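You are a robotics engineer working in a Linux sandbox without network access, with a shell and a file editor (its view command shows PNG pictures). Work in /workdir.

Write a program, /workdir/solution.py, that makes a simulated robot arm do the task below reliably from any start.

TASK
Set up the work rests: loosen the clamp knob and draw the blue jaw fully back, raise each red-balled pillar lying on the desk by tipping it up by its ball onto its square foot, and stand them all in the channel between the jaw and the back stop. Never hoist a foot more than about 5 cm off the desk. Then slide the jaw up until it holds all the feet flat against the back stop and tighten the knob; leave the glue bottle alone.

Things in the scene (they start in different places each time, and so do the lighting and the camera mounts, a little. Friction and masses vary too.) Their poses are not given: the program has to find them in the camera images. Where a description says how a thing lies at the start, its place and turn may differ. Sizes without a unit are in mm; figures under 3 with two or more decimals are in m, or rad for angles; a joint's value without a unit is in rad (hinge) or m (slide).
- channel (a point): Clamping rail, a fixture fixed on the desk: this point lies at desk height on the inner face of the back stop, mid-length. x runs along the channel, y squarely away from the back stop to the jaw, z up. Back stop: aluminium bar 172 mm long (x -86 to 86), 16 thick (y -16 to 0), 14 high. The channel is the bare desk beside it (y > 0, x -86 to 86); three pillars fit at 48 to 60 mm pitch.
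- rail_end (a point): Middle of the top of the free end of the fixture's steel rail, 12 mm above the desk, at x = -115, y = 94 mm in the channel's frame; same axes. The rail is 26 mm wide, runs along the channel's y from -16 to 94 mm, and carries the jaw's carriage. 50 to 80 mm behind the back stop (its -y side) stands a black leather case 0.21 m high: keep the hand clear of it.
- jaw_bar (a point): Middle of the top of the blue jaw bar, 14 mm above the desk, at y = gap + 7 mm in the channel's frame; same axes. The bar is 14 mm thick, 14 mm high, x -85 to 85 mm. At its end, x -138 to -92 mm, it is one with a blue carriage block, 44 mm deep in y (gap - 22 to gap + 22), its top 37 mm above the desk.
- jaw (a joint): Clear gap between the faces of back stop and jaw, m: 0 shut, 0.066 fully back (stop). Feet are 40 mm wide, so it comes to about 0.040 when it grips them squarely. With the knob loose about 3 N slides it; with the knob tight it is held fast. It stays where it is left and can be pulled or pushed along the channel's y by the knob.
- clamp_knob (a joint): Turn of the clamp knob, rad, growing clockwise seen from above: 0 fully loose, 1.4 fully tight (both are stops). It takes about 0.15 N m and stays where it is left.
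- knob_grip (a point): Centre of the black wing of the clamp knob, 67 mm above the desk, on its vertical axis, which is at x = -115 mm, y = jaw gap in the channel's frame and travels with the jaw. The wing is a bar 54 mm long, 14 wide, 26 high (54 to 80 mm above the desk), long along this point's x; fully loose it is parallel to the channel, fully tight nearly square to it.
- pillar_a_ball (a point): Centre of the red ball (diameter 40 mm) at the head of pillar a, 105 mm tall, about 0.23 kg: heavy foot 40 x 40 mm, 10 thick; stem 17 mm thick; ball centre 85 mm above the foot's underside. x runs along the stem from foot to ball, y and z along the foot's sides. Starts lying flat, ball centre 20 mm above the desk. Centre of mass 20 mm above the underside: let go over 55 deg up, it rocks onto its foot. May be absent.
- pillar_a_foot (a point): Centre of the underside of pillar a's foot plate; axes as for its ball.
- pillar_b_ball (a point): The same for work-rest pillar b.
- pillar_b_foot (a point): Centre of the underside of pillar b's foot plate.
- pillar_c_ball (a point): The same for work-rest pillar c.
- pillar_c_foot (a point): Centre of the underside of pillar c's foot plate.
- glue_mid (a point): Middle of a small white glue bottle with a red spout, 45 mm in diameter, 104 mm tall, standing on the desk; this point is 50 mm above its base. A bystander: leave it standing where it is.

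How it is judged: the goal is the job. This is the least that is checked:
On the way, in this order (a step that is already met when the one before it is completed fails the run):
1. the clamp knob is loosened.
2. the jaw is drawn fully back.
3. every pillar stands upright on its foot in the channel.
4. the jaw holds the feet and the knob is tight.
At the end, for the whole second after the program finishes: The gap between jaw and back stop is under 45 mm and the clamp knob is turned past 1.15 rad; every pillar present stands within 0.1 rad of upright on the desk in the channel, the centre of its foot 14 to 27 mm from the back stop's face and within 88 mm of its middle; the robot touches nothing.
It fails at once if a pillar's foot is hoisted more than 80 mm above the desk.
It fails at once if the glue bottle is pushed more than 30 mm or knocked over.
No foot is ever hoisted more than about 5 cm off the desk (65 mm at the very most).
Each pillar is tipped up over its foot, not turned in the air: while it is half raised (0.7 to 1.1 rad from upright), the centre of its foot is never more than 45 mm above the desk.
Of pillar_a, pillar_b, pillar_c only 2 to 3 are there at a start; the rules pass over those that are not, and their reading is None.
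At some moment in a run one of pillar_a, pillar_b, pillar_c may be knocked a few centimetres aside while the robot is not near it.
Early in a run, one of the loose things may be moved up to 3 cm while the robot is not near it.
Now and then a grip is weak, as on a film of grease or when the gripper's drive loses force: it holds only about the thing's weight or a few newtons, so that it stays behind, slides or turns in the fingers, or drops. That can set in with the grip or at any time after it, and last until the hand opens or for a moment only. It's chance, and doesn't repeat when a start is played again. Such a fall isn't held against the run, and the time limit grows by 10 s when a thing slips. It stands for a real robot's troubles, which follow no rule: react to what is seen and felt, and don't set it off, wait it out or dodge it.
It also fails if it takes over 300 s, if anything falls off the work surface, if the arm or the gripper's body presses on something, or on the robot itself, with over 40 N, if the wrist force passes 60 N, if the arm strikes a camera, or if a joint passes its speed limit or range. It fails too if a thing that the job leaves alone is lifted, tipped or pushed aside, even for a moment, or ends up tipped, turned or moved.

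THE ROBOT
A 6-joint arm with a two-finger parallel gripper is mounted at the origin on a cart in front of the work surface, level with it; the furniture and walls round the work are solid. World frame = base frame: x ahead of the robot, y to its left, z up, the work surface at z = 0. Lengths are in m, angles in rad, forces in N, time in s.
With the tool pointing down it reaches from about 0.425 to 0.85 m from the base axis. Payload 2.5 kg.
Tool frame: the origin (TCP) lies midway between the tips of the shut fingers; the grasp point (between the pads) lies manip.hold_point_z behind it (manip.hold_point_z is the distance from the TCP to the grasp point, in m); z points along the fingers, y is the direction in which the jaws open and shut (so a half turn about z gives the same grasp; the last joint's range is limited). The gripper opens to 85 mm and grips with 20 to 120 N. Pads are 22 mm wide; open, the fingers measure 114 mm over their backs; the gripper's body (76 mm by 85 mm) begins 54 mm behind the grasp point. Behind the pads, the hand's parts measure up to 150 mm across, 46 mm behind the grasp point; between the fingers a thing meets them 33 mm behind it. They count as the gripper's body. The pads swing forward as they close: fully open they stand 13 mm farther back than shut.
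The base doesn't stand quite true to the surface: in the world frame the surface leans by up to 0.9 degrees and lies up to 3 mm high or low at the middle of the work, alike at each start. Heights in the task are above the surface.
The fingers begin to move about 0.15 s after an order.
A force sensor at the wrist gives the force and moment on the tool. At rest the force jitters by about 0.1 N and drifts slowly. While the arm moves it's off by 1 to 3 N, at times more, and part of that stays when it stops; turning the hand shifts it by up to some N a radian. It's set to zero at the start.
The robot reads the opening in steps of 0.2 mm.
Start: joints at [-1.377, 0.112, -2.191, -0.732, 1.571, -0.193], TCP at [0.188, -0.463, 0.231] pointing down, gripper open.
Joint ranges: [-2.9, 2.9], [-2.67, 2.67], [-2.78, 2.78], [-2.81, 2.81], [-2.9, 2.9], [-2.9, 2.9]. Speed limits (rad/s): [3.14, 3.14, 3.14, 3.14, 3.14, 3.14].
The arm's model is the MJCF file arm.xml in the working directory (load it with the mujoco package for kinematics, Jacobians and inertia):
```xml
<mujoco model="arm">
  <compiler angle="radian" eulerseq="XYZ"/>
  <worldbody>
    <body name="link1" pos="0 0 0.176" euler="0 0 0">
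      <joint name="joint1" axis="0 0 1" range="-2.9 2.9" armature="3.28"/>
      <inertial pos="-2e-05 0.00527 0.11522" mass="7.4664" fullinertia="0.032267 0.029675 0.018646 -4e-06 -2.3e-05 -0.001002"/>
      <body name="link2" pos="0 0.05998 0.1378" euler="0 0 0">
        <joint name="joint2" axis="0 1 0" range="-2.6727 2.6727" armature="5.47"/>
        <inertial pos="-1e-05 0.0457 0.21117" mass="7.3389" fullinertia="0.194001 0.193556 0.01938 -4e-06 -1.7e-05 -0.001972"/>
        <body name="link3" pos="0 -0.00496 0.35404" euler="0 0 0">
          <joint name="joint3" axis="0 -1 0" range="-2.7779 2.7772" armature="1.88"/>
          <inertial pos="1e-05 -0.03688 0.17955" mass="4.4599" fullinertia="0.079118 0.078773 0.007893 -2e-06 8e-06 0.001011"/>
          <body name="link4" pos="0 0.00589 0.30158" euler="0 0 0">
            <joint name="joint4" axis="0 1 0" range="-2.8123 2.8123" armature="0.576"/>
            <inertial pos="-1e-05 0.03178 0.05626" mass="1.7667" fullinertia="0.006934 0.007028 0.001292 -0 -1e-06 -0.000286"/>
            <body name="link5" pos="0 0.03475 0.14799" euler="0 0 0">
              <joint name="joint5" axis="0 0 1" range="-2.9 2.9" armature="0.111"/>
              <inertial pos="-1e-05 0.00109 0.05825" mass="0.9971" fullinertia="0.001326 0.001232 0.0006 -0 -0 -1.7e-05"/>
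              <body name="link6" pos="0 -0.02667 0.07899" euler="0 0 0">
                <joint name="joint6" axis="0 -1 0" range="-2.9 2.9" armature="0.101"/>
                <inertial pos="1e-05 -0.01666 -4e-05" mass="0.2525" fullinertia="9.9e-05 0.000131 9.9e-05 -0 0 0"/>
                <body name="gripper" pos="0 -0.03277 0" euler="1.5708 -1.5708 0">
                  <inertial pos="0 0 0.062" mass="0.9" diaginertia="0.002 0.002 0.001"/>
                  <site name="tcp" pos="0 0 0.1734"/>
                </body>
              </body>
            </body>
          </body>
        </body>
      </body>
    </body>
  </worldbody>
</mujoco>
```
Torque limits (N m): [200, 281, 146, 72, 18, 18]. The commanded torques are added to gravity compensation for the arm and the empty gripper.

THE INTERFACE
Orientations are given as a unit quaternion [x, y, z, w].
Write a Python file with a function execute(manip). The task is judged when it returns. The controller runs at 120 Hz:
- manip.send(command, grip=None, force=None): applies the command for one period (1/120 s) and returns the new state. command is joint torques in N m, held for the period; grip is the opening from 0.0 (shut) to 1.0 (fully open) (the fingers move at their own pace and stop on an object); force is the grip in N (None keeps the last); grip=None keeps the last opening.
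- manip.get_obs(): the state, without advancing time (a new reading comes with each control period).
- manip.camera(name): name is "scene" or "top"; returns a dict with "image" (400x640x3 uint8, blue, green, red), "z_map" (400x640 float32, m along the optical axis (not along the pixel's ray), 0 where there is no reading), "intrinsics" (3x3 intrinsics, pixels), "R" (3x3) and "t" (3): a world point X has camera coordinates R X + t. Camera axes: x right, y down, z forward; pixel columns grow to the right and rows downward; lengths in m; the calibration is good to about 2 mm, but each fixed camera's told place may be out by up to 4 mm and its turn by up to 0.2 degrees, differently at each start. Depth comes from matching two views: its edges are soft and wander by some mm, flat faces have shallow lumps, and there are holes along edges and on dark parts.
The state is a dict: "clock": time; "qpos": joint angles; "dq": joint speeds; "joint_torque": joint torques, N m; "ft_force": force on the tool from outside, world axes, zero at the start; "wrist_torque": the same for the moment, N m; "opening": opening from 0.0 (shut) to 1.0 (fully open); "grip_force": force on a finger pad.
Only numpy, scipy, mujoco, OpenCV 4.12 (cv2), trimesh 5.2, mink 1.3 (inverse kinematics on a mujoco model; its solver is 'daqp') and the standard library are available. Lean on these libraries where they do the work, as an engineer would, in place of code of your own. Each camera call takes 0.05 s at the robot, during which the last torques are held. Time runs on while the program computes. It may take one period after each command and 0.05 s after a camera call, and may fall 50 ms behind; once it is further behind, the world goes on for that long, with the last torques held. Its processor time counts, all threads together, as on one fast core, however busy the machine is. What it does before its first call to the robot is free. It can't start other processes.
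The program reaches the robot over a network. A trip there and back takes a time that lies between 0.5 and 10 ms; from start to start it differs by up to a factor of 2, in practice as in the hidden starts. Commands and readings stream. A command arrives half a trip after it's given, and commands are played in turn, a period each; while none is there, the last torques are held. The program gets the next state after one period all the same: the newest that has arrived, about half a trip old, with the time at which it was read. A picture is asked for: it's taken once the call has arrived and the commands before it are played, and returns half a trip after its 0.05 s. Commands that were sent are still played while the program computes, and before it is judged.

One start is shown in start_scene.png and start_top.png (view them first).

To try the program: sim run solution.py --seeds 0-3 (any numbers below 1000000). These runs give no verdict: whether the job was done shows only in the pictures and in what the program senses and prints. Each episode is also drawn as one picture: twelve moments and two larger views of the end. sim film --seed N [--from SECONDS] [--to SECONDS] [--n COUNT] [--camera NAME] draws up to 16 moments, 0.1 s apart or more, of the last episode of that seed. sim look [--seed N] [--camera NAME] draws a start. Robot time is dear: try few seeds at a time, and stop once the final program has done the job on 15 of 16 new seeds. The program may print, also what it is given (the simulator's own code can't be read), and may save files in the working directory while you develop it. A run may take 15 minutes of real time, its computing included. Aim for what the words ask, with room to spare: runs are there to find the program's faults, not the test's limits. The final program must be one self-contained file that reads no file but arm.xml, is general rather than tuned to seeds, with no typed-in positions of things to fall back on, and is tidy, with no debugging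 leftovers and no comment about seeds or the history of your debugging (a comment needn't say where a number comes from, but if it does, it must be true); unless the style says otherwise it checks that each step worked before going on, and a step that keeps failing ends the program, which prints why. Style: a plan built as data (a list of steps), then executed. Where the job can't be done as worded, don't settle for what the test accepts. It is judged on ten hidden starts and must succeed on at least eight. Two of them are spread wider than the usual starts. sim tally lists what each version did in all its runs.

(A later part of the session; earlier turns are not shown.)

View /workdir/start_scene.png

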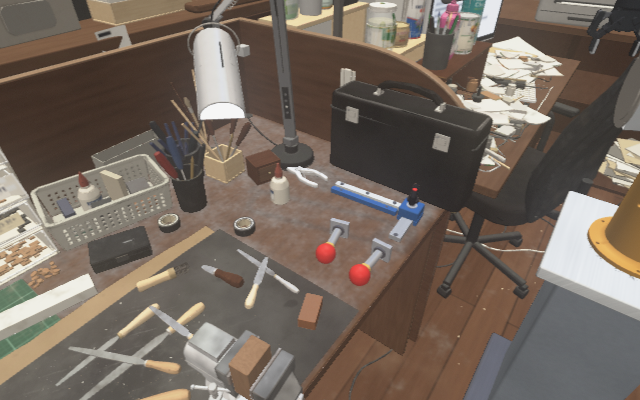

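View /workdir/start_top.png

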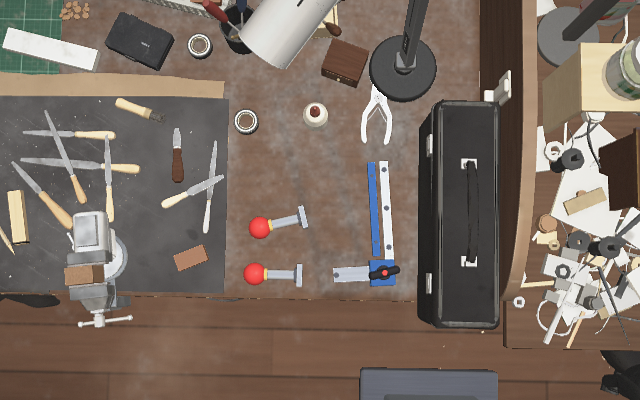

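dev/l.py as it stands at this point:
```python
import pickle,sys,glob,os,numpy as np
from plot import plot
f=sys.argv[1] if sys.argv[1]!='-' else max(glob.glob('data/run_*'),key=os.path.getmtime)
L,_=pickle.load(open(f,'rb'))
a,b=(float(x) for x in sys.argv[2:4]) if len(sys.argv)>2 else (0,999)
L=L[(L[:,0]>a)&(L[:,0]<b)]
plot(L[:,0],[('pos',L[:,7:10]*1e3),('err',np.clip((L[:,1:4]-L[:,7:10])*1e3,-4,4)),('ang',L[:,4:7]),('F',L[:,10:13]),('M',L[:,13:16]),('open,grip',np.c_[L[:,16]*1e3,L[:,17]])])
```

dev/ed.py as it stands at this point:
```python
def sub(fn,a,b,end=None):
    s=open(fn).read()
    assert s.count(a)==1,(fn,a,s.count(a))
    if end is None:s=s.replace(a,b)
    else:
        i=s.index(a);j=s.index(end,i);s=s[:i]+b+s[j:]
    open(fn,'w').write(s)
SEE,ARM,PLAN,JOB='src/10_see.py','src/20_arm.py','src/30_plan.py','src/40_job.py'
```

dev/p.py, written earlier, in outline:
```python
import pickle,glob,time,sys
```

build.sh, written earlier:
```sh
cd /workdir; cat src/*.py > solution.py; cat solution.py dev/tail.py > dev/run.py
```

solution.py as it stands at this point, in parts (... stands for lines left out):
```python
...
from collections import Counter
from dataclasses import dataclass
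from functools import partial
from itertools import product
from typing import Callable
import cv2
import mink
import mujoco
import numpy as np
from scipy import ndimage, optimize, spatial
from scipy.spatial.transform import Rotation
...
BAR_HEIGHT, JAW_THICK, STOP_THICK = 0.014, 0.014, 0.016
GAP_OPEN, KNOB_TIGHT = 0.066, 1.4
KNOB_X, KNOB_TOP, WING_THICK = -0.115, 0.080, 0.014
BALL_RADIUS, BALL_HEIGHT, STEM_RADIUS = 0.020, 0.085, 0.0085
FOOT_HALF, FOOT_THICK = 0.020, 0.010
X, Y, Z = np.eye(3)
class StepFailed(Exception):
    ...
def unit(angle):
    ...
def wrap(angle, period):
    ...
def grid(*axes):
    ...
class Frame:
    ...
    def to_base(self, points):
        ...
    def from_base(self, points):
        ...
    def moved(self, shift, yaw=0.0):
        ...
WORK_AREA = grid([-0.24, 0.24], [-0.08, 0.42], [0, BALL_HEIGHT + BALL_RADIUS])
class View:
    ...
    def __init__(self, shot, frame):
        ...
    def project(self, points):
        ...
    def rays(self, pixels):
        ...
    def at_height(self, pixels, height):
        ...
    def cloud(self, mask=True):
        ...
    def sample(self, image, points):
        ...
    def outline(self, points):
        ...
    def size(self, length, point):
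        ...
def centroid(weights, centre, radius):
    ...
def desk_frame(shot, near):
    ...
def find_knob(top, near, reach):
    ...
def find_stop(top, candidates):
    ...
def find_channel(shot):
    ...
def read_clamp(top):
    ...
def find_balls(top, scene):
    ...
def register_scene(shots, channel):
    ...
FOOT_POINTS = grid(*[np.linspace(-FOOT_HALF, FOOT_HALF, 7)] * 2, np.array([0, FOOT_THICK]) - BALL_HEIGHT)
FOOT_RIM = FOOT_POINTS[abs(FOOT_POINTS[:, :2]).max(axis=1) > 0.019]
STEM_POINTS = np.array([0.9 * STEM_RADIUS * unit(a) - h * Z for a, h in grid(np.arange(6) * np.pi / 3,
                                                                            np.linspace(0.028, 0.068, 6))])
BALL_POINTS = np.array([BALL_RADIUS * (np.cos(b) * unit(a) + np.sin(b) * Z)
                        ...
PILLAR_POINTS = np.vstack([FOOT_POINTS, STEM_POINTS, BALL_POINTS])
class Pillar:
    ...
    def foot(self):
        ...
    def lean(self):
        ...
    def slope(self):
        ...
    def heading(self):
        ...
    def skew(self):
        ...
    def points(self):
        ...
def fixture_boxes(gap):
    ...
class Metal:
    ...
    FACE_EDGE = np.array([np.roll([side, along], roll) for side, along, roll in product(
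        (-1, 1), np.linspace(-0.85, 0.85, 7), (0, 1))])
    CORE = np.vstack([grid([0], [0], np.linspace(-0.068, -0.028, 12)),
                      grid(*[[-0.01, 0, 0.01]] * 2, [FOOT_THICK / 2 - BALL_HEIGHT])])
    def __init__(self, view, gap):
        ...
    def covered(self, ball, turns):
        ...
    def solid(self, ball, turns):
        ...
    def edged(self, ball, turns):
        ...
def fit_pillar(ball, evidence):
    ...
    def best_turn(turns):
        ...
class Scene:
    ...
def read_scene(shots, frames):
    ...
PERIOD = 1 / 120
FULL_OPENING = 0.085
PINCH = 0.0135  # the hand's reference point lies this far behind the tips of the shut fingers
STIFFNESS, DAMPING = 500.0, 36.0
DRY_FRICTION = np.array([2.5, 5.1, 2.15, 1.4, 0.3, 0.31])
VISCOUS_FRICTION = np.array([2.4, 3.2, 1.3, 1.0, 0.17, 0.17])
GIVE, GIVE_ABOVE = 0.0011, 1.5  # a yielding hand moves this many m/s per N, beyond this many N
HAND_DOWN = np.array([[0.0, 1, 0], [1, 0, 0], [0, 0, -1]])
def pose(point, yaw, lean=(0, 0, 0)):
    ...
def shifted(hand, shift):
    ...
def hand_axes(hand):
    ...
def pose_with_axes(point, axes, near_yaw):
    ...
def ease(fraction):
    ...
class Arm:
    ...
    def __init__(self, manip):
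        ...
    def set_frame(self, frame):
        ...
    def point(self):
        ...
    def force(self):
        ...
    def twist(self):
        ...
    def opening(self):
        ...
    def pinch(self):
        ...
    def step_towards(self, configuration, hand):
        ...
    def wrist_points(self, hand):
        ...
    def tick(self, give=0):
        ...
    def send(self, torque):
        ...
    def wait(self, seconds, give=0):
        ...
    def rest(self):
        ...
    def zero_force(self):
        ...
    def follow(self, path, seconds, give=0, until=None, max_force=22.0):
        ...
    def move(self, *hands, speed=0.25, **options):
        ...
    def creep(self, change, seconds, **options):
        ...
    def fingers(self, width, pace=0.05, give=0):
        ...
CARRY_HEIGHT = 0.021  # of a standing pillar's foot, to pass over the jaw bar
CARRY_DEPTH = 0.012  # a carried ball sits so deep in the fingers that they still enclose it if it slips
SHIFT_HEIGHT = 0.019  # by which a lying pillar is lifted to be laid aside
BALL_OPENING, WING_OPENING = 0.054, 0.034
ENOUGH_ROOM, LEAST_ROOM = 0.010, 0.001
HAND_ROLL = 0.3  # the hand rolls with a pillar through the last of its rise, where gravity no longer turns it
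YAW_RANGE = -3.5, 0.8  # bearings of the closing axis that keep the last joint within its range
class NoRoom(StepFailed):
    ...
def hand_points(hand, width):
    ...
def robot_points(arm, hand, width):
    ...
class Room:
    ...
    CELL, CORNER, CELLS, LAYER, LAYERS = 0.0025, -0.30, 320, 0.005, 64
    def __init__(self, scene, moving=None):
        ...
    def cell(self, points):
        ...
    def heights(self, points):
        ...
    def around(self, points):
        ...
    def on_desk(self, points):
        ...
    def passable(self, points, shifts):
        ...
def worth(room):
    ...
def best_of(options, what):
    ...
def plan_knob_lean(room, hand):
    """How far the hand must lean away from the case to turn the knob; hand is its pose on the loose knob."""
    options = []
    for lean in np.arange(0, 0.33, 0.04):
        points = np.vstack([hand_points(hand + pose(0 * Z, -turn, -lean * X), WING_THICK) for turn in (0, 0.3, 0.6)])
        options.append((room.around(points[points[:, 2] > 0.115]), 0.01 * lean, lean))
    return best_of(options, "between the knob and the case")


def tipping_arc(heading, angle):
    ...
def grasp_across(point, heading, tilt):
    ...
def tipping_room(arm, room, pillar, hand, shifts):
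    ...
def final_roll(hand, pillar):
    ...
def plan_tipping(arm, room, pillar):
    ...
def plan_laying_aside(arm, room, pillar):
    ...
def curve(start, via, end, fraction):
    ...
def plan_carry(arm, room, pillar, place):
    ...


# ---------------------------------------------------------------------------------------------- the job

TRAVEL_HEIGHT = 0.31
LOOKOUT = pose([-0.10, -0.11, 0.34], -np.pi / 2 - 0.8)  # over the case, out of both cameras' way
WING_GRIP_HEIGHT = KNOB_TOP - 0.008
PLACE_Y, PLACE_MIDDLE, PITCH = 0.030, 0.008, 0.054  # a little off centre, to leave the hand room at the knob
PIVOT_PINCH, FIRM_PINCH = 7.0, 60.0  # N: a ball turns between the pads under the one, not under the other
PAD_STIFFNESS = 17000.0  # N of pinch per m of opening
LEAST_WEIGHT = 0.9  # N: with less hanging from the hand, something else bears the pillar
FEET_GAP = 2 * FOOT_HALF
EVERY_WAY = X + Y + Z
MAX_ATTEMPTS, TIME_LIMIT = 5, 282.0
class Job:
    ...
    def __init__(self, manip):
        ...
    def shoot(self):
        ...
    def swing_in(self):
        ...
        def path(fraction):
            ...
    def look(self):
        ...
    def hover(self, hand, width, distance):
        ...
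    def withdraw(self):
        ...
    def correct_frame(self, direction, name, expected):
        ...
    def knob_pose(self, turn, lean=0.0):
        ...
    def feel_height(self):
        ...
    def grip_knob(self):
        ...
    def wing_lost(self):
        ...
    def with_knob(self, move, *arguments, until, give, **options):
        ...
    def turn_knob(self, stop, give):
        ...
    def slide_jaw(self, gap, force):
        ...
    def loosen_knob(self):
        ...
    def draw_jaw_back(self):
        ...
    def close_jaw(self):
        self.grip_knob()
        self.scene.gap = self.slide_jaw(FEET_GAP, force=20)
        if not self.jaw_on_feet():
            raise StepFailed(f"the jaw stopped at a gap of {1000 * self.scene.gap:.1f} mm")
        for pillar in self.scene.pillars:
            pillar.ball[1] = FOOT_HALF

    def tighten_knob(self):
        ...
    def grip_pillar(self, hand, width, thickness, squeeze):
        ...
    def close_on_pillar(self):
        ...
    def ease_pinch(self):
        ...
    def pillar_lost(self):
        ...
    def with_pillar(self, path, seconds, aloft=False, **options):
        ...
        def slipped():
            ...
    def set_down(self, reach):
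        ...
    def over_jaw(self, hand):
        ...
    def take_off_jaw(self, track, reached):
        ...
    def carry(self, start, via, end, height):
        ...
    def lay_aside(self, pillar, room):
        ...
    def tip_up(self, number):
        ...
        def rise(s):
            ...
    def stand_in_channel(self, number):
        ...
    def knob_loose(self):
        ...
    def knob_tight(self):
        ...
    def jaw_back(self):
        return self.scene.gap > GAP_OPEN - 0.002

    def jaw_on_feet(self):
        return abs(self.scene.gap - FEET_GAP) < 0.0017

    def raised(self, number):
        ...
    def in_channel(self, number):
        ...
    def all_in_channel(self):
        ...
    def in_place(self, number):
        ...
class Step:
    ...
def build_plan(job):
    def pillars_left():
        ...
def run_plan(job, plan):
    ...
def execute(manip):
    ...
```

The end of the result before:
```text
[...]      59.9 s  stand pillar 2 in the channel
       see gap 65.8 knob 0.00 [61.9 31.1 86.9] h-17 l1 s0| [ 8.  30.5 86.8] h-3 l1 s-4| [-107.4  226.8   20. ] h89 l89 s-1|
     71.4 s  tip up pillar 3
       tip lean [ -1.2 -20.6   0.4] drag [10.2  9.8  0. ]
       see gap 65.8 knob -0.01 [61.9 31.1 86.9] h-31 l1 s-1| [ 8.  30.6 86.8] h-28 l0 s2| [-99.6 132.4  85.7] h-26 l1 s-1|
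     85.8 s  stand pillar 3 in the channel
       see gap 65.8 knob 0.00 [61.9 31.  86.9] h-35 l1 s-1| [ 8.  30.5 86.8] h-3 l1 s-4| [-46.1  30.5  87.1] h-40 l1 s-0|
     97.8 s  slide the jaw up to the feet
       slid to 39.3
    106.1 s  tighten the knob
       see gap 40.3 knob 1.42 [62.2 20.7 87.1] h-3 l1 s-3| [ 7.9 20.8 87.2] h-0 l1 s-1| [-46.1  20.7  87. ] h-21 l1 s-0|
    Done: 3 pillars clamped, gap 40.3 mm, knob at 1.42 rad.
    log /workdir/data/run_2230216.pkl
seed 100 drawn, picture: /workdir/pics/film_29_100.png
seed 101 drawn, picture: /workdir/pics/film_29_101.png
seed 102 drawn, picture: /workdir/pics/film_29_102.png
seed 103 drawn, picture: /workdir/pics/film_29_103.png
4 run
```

```bash
cd /workdir; python dev/l.py data/run_2230071.pkl 59 80; cp data/m.png data/m2.png;python dev/l.py data/run_2230216.pkl 24 33; sim film --seed 103 --from 27 --to 34.5 --n 16 --camera scene
```

View /workdir/data/m2.png

View /workdir/data/m.png

View /workdir/pics/part_4_103.png

```text
picture: /workdir/pics/part_4_103.png
```

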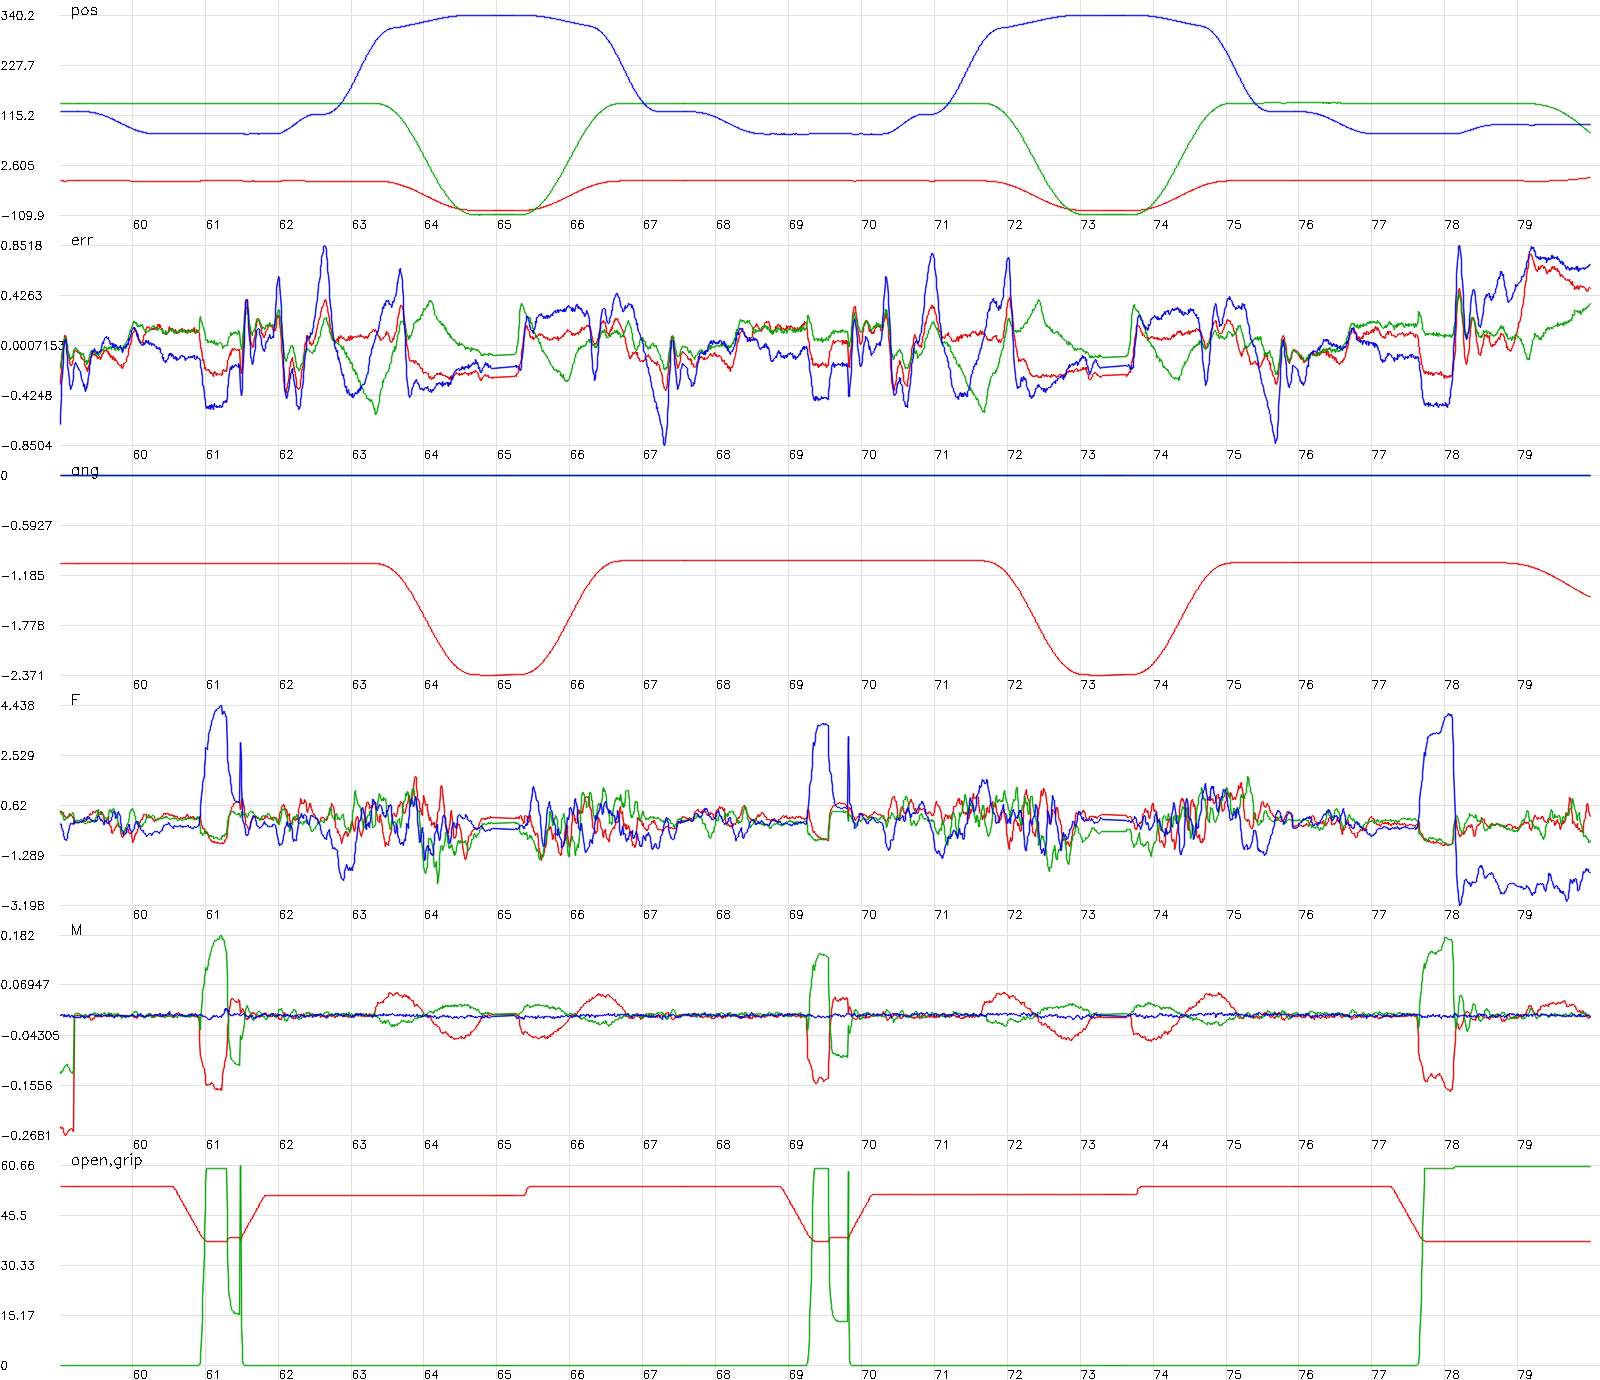

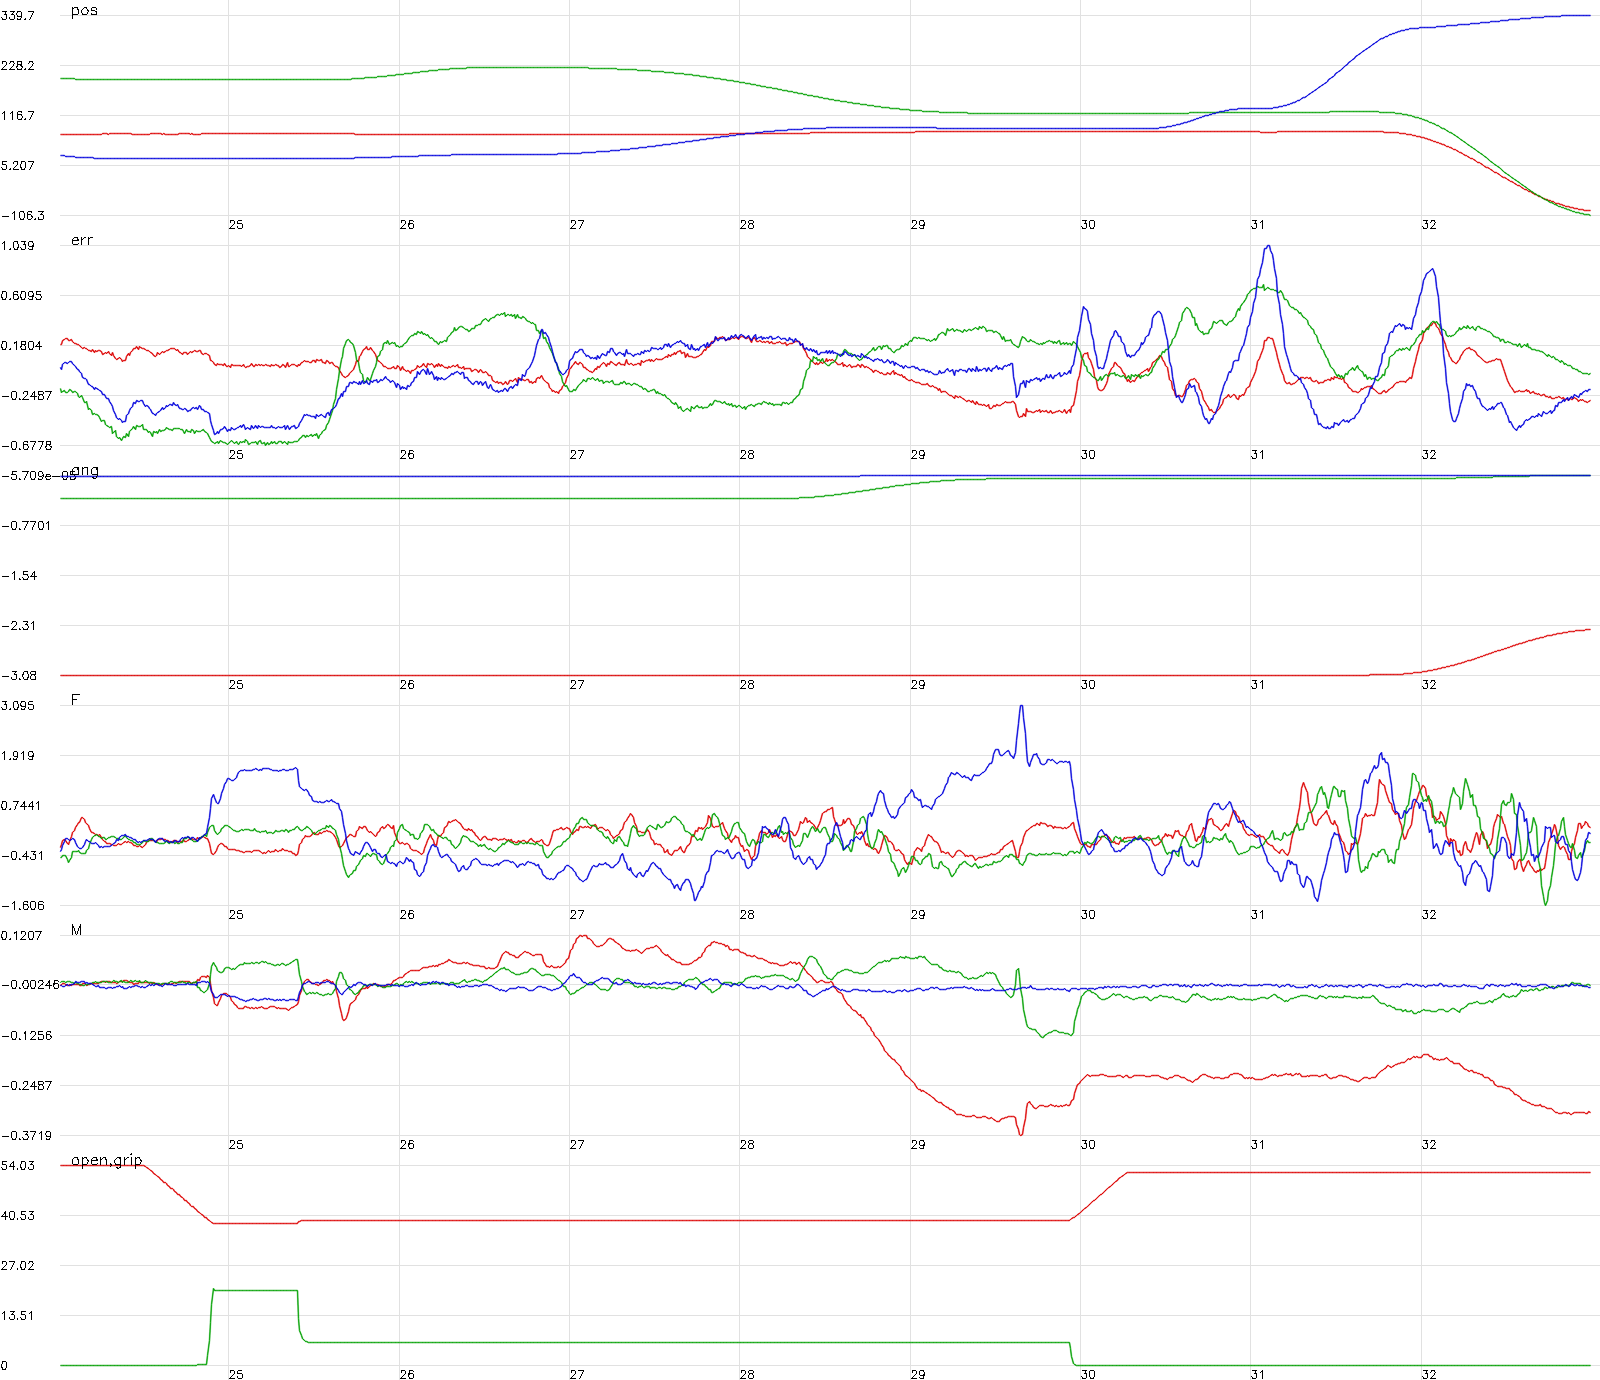

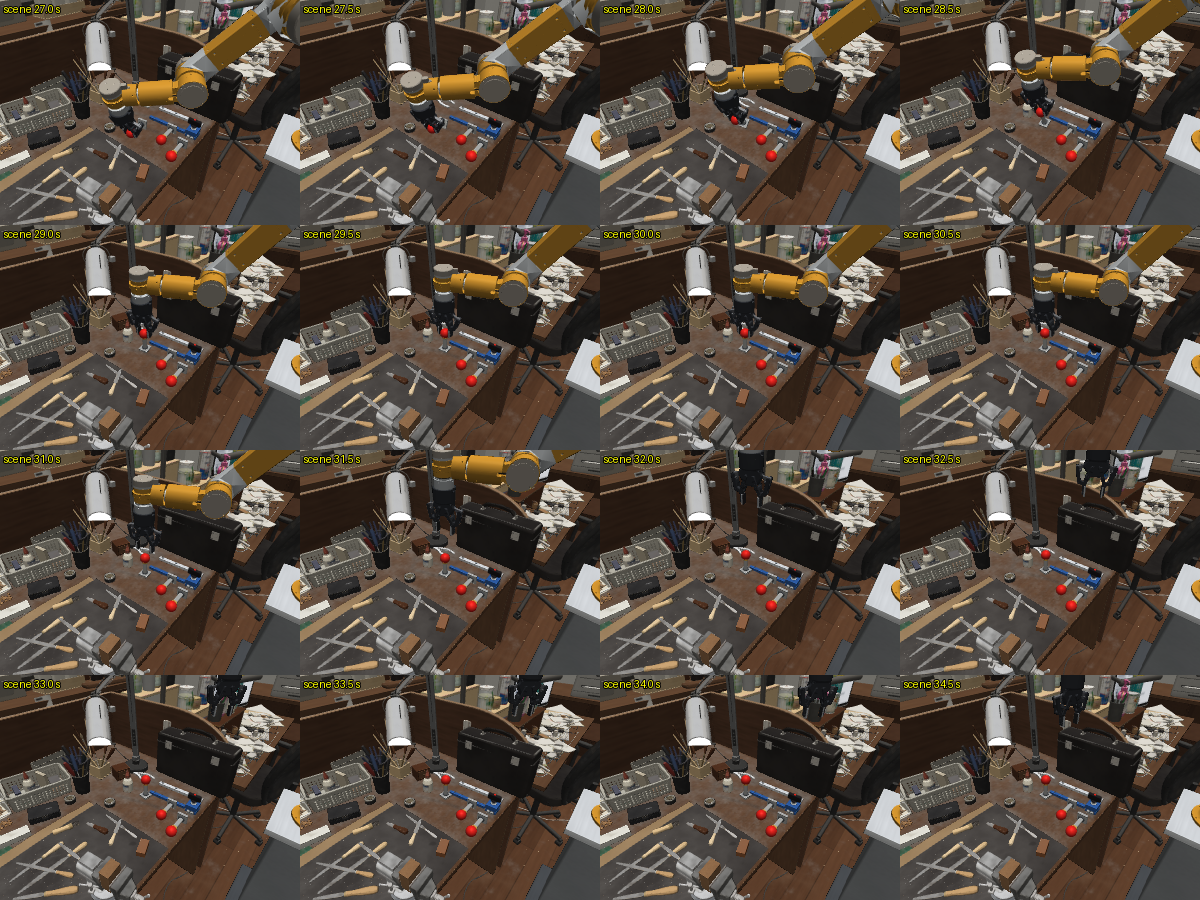

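```bash
cd /workdir; cat > dev/e7.py <<'E'
from ed import *
sub(JOB,"PLACE_Y, PLACE_MIDDLE, PITCH = 0.030","PLACE_Y, PLACE_MIDDLE, PITCH = 0.032")
sub(JOB,"GAP_OPEN - 0.002","GAP_OPEN - 0.003")
sub(JOB,"- FEET_GAP) < 0.0017","- FEET_GAP) < 0.0025")
sub(JOB,"        if not self.jaw_on_feet():\n            raise","        if abs(self.scene.gap - FEET_GAP) > 0.0018:\n            self.scene.gap = np.nan\n            raise") if 0 else None
sub(JOB,"        if not self.jaw_on_feet():\n","        if not FEET_GAP - 0.0025 < self.scene.gap < FEET_GAP + 0.001:\n")
sub(PLAN,"np.arange(0, 0.33, 0.04)","np.arange(0, 0.37, 0.04)")
E
PYTHONPATH=dev python dev/e7.py; sh build.sh; cat > dev/mg.py <<'E'
import sys;sys.path.insert(0,'dev')
from p import *
for f in sorted(glob.glob('data/run_22[1-9]*')):
    L,looks=pickle.load(open(f,'rb'));lo=[];ins=[]
    for t,sh,fr in looks:
        top=View(sh['top'],Frame(*fr['top']))
        lone=(cv2.GaussianBlur(top.red,(0,0),1.5)-2*cv2.GaussianBlur(top.red,(0,0),5))*top.outline(grid([-.155,-.075],[-.007,.073],[.08]));lo.append(lone.max())
        D=cv2.distanceTransform(np.uint8((top.red>.5)&top.outline(WORK_AREA)),cv2.DIST_L2,0)/top.size(.02,np.zeros(3));lab,n=ndimage.label(D>0);m=np.array(ndimage.maximum(D,lab,range(1,n+1)));ins.append((m[m>.75].min(),m[m<.75].max()))
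    k=(L[:,0]<22)&(L[:,17]>30);ins=np.array(ins)
    c=(L[:,17]>50)&(L[:,16]>30)&(L[:,9]>.09)
    ld=ndimage.uniform_filter1d(L[:,12],24)
    c=ndimage.binary_erosion(c,iterations=20)
    print(f,'dot %.2f ball %.2f other %.2f'%(min(lo),ins[:,0].min(),ins[:,1].max()),'wing open %.1f'%(L[k,16].max()*1e3),'least load %.2f'%(-ld[c].max()),'lat %.1f'%np.linalg.norm(L[c,10:13],axis=1).max(),'q',abs(L[:,18:24]).max(0))
E
python dev/mg.py; awk 'length>120{print FILENAME": "FNR}' solution.py; python -m pyflakes solution.py; sed -n '/- the job/,$p' solution.py
```

```text
solution.py: 330
solution.py: 341
solution.py: 695
solution.py: 1002
# ---------------------------------------------------------------------------------------------- the job

TRAVEL_HEIGHT = 0.31
LOOKOUT = pose([-0.10, -0.11, 0.34], -np.pi / 2 - 0.8)  # over the case, out of both cameras' way
WING_GRIP_HEIGHT = KNOB_TOP - 0.008
PLACE_Y, PLACE_MIDDLE, PITCH = 0.032, 0.008, 0.054  # a little off centre, to leave the hand room at the knob
PIVOT_PINCH, FIRM_PINCH = 7.0, 60.0  # N: a ball turns between the pads under the one, not under the other
PAD_STIFFNESS = 17000.0  # N of pinch per m of opening
LEAST_WEIGHT = 0.9  # N: with less hanging from the hand, something else bears the pillar
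FEET_GAP = 2 * FOOT_HALF
EVERY_WAY = X + Y + Z
MAX_ATTEMPTS, TIME_LIMIT = 5, 282.0


class Job:
    """The robot, what it last saw, and the actions and tests that the steps are made of."""

    def __init__(self, manip):
        self.manip, self.arm = manip, Arm(manip)
        self.on_knob = self.height_felt = False
        self.felt_offsets, self.held_thickness = {}, 0.0
        self.arm.rest()
        shots = self.shoot()
        channel = find_channel(shots["top"])
        self.frames = {"top": channel, "scene": register_scene(shots, channel)}
        self.scene = read_scene(shots, self.frames)
        self.scene.pillars.sort(key=lambda pillar: -pillar.foot[0])
        self.behind = self.scene.cloud[self.scene.cloud[:, 1] < -0.03]  # later pictures have the arm there
        count = len(self.scene.pillars)
        self.places = [np.array([PLACE_MIDDLE + PITCH * ((count - 1) / 2 - i), PLACE_Y, 0]) for i in range(count)]
        mean_axes = Rotation.from_matrix([frame.axes for frame in self.frames.values()]).mean().as_matrix()
        self.arm.set_frame(Frame(mean_axes, np.mean([frame.origin for frame in self.frames.values()], axis=0)))
        self.swing_in()

    # Getting about and looking.

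    def shoot(self):
        return {name: self.manip.camera(name) for name in ("top", "scene")}

    def swing_in(self):
        """Rise from the start and swing round the base to the lookout."""
        arm = self.arm
        arm.move(shifted(arm.target, (LOOKOUT[2] + 0.03 - arm.target[2]) * Z))
        start, base = arm.target.copy(), arm.frame.from_base(np.zeros(3))
        first, last = (complex(*(hand[:2] - base[:2])) for hand in (start, LOOKOUT))

        def path(fraction):
            spot = first * (last / first) ** ease(fraction)
            return np.r_[spot.real, spot.imag, (LOOKOUT - start)[2:] * ease(fraction ** 2)]

        arm.follow(path, 2.6)

    def look(self):
        """Look from the lookout; the pillars keep their numbers by staying nearest to where they were expected."""
        for _ in range(MAX_ATTEMPTS):
            self.arm.wait(0.15)
            self.arm.rest()
            scene = read_scene(self.shoot(), self.frames)
            if len(scene.pillars) == len(self.places):
                break
        else:
            raise StepFailed(f"{len(scene.pillars)} of the {len(self.places)} pillars are to be seen")
        feet = [[pillar.foot for pillar in seen.pillars] for seen in (self.scene, scene)]
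        order = optimize.linear_sum_assignment(spatial.distance.cdist(*feet, "sqeuclidean"))[1]
        scene.pillars = [scene.pillars[i] for i in order]
        scene.cloud = np.vstack([self.behind, scene.cloud[scene.cloud[:, 1] >= -0.03]])
        self.scene = scene

    def hover(self, hand, width, distance):
        """From the lookout to a distance short of a pose, with a last glance that no ball has moved meanwhile."""
        self.arm.width = width
        near = shifted(hand, -distance * hand_axes(hand)[:, 2])
        self.arm.move(shifted(near, (TRAVEL_HEIGHT - near[2]) * Z), near)
        self.arm.zero_force()
        self.arm.rest()
        now = View(self.manip.camera("scene"), self.frames["scene"])
        if np.sum((now.red - cv2.dilate(self.scene.side_view.red, None) > 0.7) & now.outline(WORK_AREA)) > 15:
            raise StepFailed("a pillar has moved since it was seen")

    def withdraw(self):
        """Let go of whatever is held and return to the lookout."""
        arm, self.on_knob = self.arm, False
        if arm.target[2] < TRAVEL_HEIGHT - 0.02:
            if arm.pinch > 0.5 or arm.width < arm.opening - 0.002:
                arm.fingers(arm.opening + 0.013, pace=0.04, give=EVERY_WAY)
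            clear = shifted(arm.target, -0.045 * hand_axes(arm.target)[:, 2])
            arm.move(clear, speed=0.12, give=X + Y, max_force=45)
            arm.move(shifted(arm.target, (TRAVEL_HEIGHT - arm.target[2]) * Z), LOOKOUT, max_force=35)
        elif not np.allclose(arm.target, LOOKOUT, atol=0.002):
            arm.move(LOOKOUT, max_force=35)

    def correct_frame(self, direction, name, expected):
        """The hand is known to be at the expected point as far as one direction goes: shift the frame to suit."""
        arm = self.arm
        self.felt_offsets[name] = direction, (arm.point - expected) @ direction
        directions, offsets = map(np.array, zip(*self.felt_offsets.values()))
        shift = np.linalg.lstsq(directions, offsets, rcond=0.2)[0]
        self.felt_offsets = {key: (way, offset - way @ shift) for key, (way, offset) in self.felt_offsets.items()}
        arm.set_frame(arm.frame.moved(shift))

    # The clamp.

    def knob_pose(self, turn, lean=0.0):
        return pose([KNOB_X, self.scene.gap, WING_GRIP_HEIGHT], -np.pi / 2 - turn, -lean * X)

    def feel_height(self):
        """Touch the top of the knob with shut fingers."""
        arm = self.arm
        touching = shifted(self.knob_pose(self.scene.knob), (KNOB_TOP + PINCH - WING_GRIP_HEIGHT) * Z)
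        self.hover(touching, 0.0, 0.014)
        if not arm.creep(pose(-0.026 * Z, 0), 2.2, until=lambda: arm.force[2] > 3):
            raise StepFailed("the knob is not where it was seen")
        arm.wait(0.25, give=Z)
        self.correct_frame(Z, "top of the knob", touching[:3])
        self.height_felt = True
        arm.move(shifted(touching, 0.012 * Z))

    def grip_knob(self):
        if self.on_knob:
            return
        arm, hand = self.arm, self.knob_pose(self.scene.knob, plan_knob_lean(Room(self.scene), self.knob_pose(0)))
        if self.height_felt:
            self.hover(hand, WING_OPENING, 0.035)
        else:
            self.feel_height()
            arm.width = WING_OPENING
            arm.move(shifted(hand, -0.035 * hand_axes(hand)[:, 2]))
            arm.zero_force()
        arm.move(hand, speed=0.05, max_force=12)
        arm.squeeze = FIRM_PINCH
        arm.fingers(WING_THICK - 0.004, pace=0.025, give=X + Y)
        arm.width = 0.0
        arm.wait(0.4, give=X + Y)
        if self.wing_lost():
            raise StepFailed("the fingers did not close on the knob's wing")
        if self.scene.knob > 0.9 and "side of the wing" not in self.felt_offsets:
            self.correct_frame(unit(hand[3]), "side of the wing", hand[:3])
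        self.on_knob = True

    def wing_lost(self):
        return not WING_THICK - 0.004 < self.arm.opening < WING_THICK + 0.010

    def with_knob(self, move, *arguments, until, give, **options):
        """Make a move with the wing in the fingers; True if until() cut it short."""
        cut_short = move(*arguments, until=lambda: until() or self.wing_lost(), give=give, max_force=38, **options)
        if self.wing_lost():
            raise StepFailed("the knob slipped in the fingers")
        return cut_short

    def turn_knob(self, stop, give):
        """Turn the knob to one of its stops, which is felt as a rise of the moment."""
        arm, way = self.arm, np.sign(self.scene.knob - stop)
        to_stop = partial(self.with_knob, until=lambda: -way * arm.twist > 0.42, give=give)
        most = self.knob_pose(stop)[3] - 0.1 * way - arm.target[3]
        felt = (to_stop(arm.follow, lambda s: pose(0 * Z, ease(s) * most), 0.5 + 1.5 * abs(most))
                or to_stop(arm.creep, pose(0 * Z, 0.3 * way), 1.2))
        missing = abs(self.knob_pose(stop)[3] - arm.target[3])
        self.with_knob(arm.creep, pose(0 * Z, -0.1 * way), 0.8, until=lambda: -way * arm.twist < 0.15, give=give)
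        if not felt or missing > 0.2:
            raise StepFailed("the knob's stop was not felt where it should be")
        self.scene.knob = stop

    def slide_jaw(self, gap, force):
        """Slide the jaw until it meets something near a gap with this force; returns the gap reached."""
        arm, way = self.arm, 1 if gap == GAP_OPEN else -1
        to_stop = partial(self.with_knob, until=lambda: -way * arm.force[1] > force, give=X + Z)
        most = max(way * (gap - self.scene.gap) - 0.008, 0)
        upright = pose(arm.target[:3] + way * most * Y, arm.target[3])
        if not (to_stop(arm.move, upright, speed=0.025) or to_stop(arm.creep, pose(0.03 * way * Y, 0), 2.5)):
            raise StepFailed("the jaw met nothing")
        arm.wait(0.2, give=X + Z)
        self.with_knob(arm.creep, pose(-0.03 * way * Y, 0), 2.0, until=lambda: -way * arm.force[1] < 5, give=X + Z)
        arm.wait(0.1, give=X + Z)
        return arm.point[1]

    def loosen_knob(self):
        self.grip_knob()
        self.turn_knob(0.0, give=EVERY_WAY)

    def draw_jaw_back(self):
        self.grip_knob()
        gap = self.slide_jaw(GAP_OPEN, force=14)
        if abs(gap - GAP_OPEN) > 0.012:
            raise StepFailed(f"the jaw stuck at a gap of {1000 * gap:.0f} mm")
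        self.correct_frame(Y, "jaw fully back", GAP_OPEN * Y)
        self.on_knob = False

    def close_jaw(self):
        self.grip_knob()
        self.scene.gap = self.slide_jaw(FEET_GAP, force=20)
        if not FEET_GAP - 0.0025 < self.scene.gap < FEET_GAP + 0.001:
            raise StepFailed(f"the jaw stopped at a gap of {1000 * self.scene.gap:.1f} mm")
        for pillar in self.scene.pillars:
            pillar.ball[1] = FOOT_HALF

    def tighten_knob(self):
        self.grip_knob()
        self.turn_knob(KNOB_TIGHT, give=X + Z)
        self.on_knob = False

    # The pillars.

    def grip_pillar(self, hand, width, thickness, squeeze):
        arm = self.arm
        self.hover(hand, width, 0.05)
        arm.move(hand, speed=0.06, max_force=9)
        arm.squeeze, self.held_thickness = squeeze, thickness
        self.close_on_pillar()

    def close_on_pillar(self):
        arm = self.arm
        arm.fingers(self.held_thickness - 0.006, pace=0.04)
        arm.width = 0.0
        arm.wait(0.15)
        if self.pillar_lost() or arm.pinch < arm.squeeze / 2:
            raise StepFailed("the fingers have no proper hold")

    def ease_pinch(self):
        """Back the fingers off by a fraction of a millimetre, so that the ball is held but can turn."""
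        arm = self.arm
        arm.width = arm.opening
        for _ in range(5):
            arm.width += (arm.pinch - PIVOT_PINCH) / PAD_STIFFNESS
            arm.wait(0.25)
            if abs(arm.pinch - PIVOT_PINCH) < 1.2:
                return
        raise StepFailed(f"the pinch on the ball stays at {arm.pinch:.1f} N")

    def pillar_lost(self):
        return abs(self.arm.opening - self.held_thickness) > 0.005 or self.arm.pinch < 0.5

    def with_pillar(self, path, seconds, aloft=False, **options):
        """Make a move with a pillar in the fingers; aloft, its weight must be felt all the way."""
        def slipped():
            return self.pillar_lost() or (aloft and self.arm.load < LEAST_WEIGHT)

        if self.arm.follow(lambda s: path(ease(s)), seconds, until=slipped, **options):
            raise StepFailed("the pillar slipped in the fingers")

    def set_down(self, reach):
        """Lower the hand until the desk bears the pillar."""
        arm = self.arm
        arm.creep(pose(-reach * Z, 0), reach / 0.012, until=lambda: arm.force[2] > 2.0 or self.pillar_lost())
        arm.wait(0.15, give=Z)

    def over_jaw(self, hand):
        return abs(hand[1] - self.scene.gap - JAW_THICK / 2) < 0.033 and hand[0] < 0.11 and hand[2] > 0.06

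    def take_off_jaw(self, track, reached):
        """Let go on the jaw bar, a pillar would topple: grip its ball anew and take it to the safer end of its track."""
        arm, goal = self.arm, float(self.over_jaw(track(0.0)))
        arm.fingers(2 * BALL_RADIUS + 0.004)
        arm.move(shifted(arm.target, -0.009 * Z), give=Z)
        self.close_on_pillar()
        self.with_pillar(lambda s: pose(s * CARRY_HEIGHT * Z, 0), 0.7)
        self.with_pillar(lambda s: track(reached + s * (goal - reached)), 1.8, max_force=9)

    def carry(self, start, via, end, height):
        """Lift the held pillar, take it along a curve and set it down; after a slip, set it down at once."""
        arm, track = self.arm, partial(curve, start, via, end)
        length = np.linalg.norm(via[:2] - start[:2]) + np.linalg.norm(end[:2] - via[:2])
        try:
            self.with_pillar(lambda s: pose(s * height * Z, 0), 0.7)
            self.with_pillar(track, 1.0 + max(length / 0.12, abs(end - start)[3:].max()), aloft=True, max_force=7)
            self.with_pillar(lambda s: pose(-s * (height - 0.005) * Z, 0), 0.8, give=Z)
        except StepFailed:
            if self.over_jaw(arm.target):
                reached = min(np.linspace(0, 1, 101), key=lambda s: np.linalg.norm((track(s) - arm.target)[:2]))
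                self.take_off_jaw(track, reached)
            raise
        finally:
            self.set_down(max(arm.target[2] - end[2], 0) + 0.005)

    def lay_aside(self, pillar, room):
        hand, width, thickness, shift = plan_laying_aside(self.arm, room, pillar)
        self.grip_pillar(hand, width, thickness, FIRM_PINCH)
        pillar.ball = pillar.ball + shift
        self.carry(hand, shifted(hand, shift / 2), shifted(hand, shift), SHIFT_HEIGHT)

    def tip_up(self, number):
        pillar = self.scene.pillars[number]
        room = Room(self.scene, pillar)
        try:
            hand, width, drag = plan_tipping(self.arm, room, pillar)
        except NoRoom as reason:
            self.lay_aside(pillar, room)
            raise StepFailed(f"{reason}, so it was laid aside first") from reason
        self.grip_pillar(hand, width, 2 * BALL_RADIUS, squeeze=20)
        self.ease_pinch()
        arc, roll, first = partial(tipping_arc, pillar.heading), final_roll(hand, pillar), pillar.slope
        pillar.ball = pillar.ball + drag
        if drag.any():
            self.with_pillar(lambda s: pose(s * drag + arc(first + 0.1 * s), 0), 0.6 + np.linalg.norm(drag) / 0.06)
            first += 0.1

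        def rise(s):
            """Round the foot's edge, a touch high, since a foot that is pressed down skids away."""
            return pose(arc(first + s * (np.pi / 2 - first)) + 0.002 * s * Z, 0) + roll * max(2.5 * s - 1.5, 0) ** 2

        self.with_pillar(rise, 3.0, give=Z)
        self.set_down(max(self.arm.target[2] - BALL_HEIGHT, 0) + 0.004)

    def stand_in_channel(self, number):
        pillar = self.scene.pillars[number]
        start, end, via = plan_carry(self.arm, Room(self.scene, pillar), pillar, self.places[number])
        self.grip_pillar(start, BALL_OPENING, 2 * BALL_RADIUS, FIRM_PINCH)
        try:
            self.carry(start, via, end, CARRY_HEIGHT)
        finally:
            pillar.ball = self.arm.point

    # What the steps are to bring about.

    def knob_loose(self):
        return self.scene.knob < 0.12

    def knob_tight(self):
        return self.scene.knob > KNOB_TIGHT - 0.12

    def jaw_back(self):
        return self.scene.gap > GAP_OPEN - 0.003

    def jaw_on_feet(self):
        return abs(self.scene.gap - FEET_GAP) < 0.0025

    def raised(self, number):
        return self.scene.pillars[number].lean < 0.6

    def in_channel(self, number):
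        pillar = self.scene.pillars[number]
        return (abs(pillar.ball[2] - BALL_HEIGHT) < 0.008 and pillar.lean < 0.12 and abs(pillar.skew) < 0.2
                and FOOT_HALF - 0.003 < pillar.ball[1] < self.scene.gap - FOOT_HALF + 0.003
                and -0.053 < pillar.ball[0] < 0.069)

    def all_in_channel(self):
        return all(map(self.in_channel, range(len(self.places))))

    def in_place(self, number):
        off_place = abs(self.scene.pillars[number].ball[0] - self.places[number][0])
        return self.all_in_channel() or (self.in_channel(number) and off_place < 0.007)


@dataclass
class Step:
    """A step is due when its result is missing and it is needed. Steps of one stage may go in any order."""
    name: str
    stage: int
    action: Callable
    result: Callable
    needed: Callable = lambda: True


def build_plan(job):
    def pillars_left():
        return not job.all_in_channel()

    plan = [Step("loosen the knob", 1, job.loosen_knob, job.knob_loose,
                 needed=lambda: pillars_left() or not job.jaw_on_feet()),
            Step("draw the jaw back", 2, job.draw_jaw_back, job.jaw_back, needed=pillars_left)]
    for i in range(len(job.places)):
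        plan += [Step(f"tip up pillar {i + 1}", 3, partial(job.tip_up, i), partial(job.raised, i)),
                 Step(f"stand pillar {i + 1} in the channel", 3, partial(job.stand_in_channel, i),
                      partial(job.in_place, i), needed=partial(job.raised, i))]
    return plan + [Step("slide the jaw up to the feet", 4, job.close_jaw, job.jaw_on_feet),
                   Step("tighten the knob", 5, job.tighten_knob, job.knob_tight)]


def run_plan(job, plan):
    """Do the due steps in order. One that has no room, or has failed twice, waits for the others of its stage."""
    failures, blocked, last = Counter(), Counter(), 0
    job.look()
    while due := [i for i, step in enumerate(plan) if step.needed() and not step.result()]:
        last = min(due, key=lambda i: (plan[i].stage, blocked[i], failures[i] // 2, (i - last) % len(plan)))
        step = plan[last]
        if job.arm.state["clock"] > TIME_LIMIT:
            job.withdraw()
            raise StepFailed(f"time ran out before '{step.name}'")
        print(f"{job.arm.state['clock']:5.1f} s  {step.name}")
        trouble = None
        try:
            step.action()
        except StepFailed as failure:
            trouble = failure
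        if trouble or not job.on_knob:
            job.withdraw()
            job.look()
        if not trouble and step.result():
            blocked.clear()
            continue
        tally = blocked if isinstance(trouble, NoRoom) else failures
        tally[last] += 1
        trouble = trouble or "the cameras do not show its result"
        print(f"         failed: {trouble}")
        if tally[last] == MAX_ATTEMPTS:
            raise StepFailed(f"'{step.name}' failed {MAX_ATTEMPTS} times, at last because {trouble}")


def execute(manip):
    try:
        job = Job(manip)
        run_plan(job, build_plan(job))
    except StepFailed as failure:
        print(f"Stopped: {failure}.")
    else:
        print(f"Done: {len(job.places)} pillars clamped, gap {1000 * job.scene.gap:.1f} mm, "
              f"knob at {job.scene.knob:.2f} rad.")
Traceback (most recent call last):
  File "/workdir/dev/mg.py", line 13, in <module>
    print(f,'dot %.2f ball %.2f other %.2f'%(min(lo),ins[:,0].min(),ins[:,1].max()),'wing open %.1f'%(L[k,16].max()*1e3),'least load %.2f'%(-ld[c].max()),'lat %.1f'%np.linalg.norm(L[c,10:13],axis=1).max(),'q',abs(L[:,18:24]).max(0))
                                                                                                                                             ~~~~~~~~~^^
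ValueError: zero-size array to reduction operation maximum which has no identity
```

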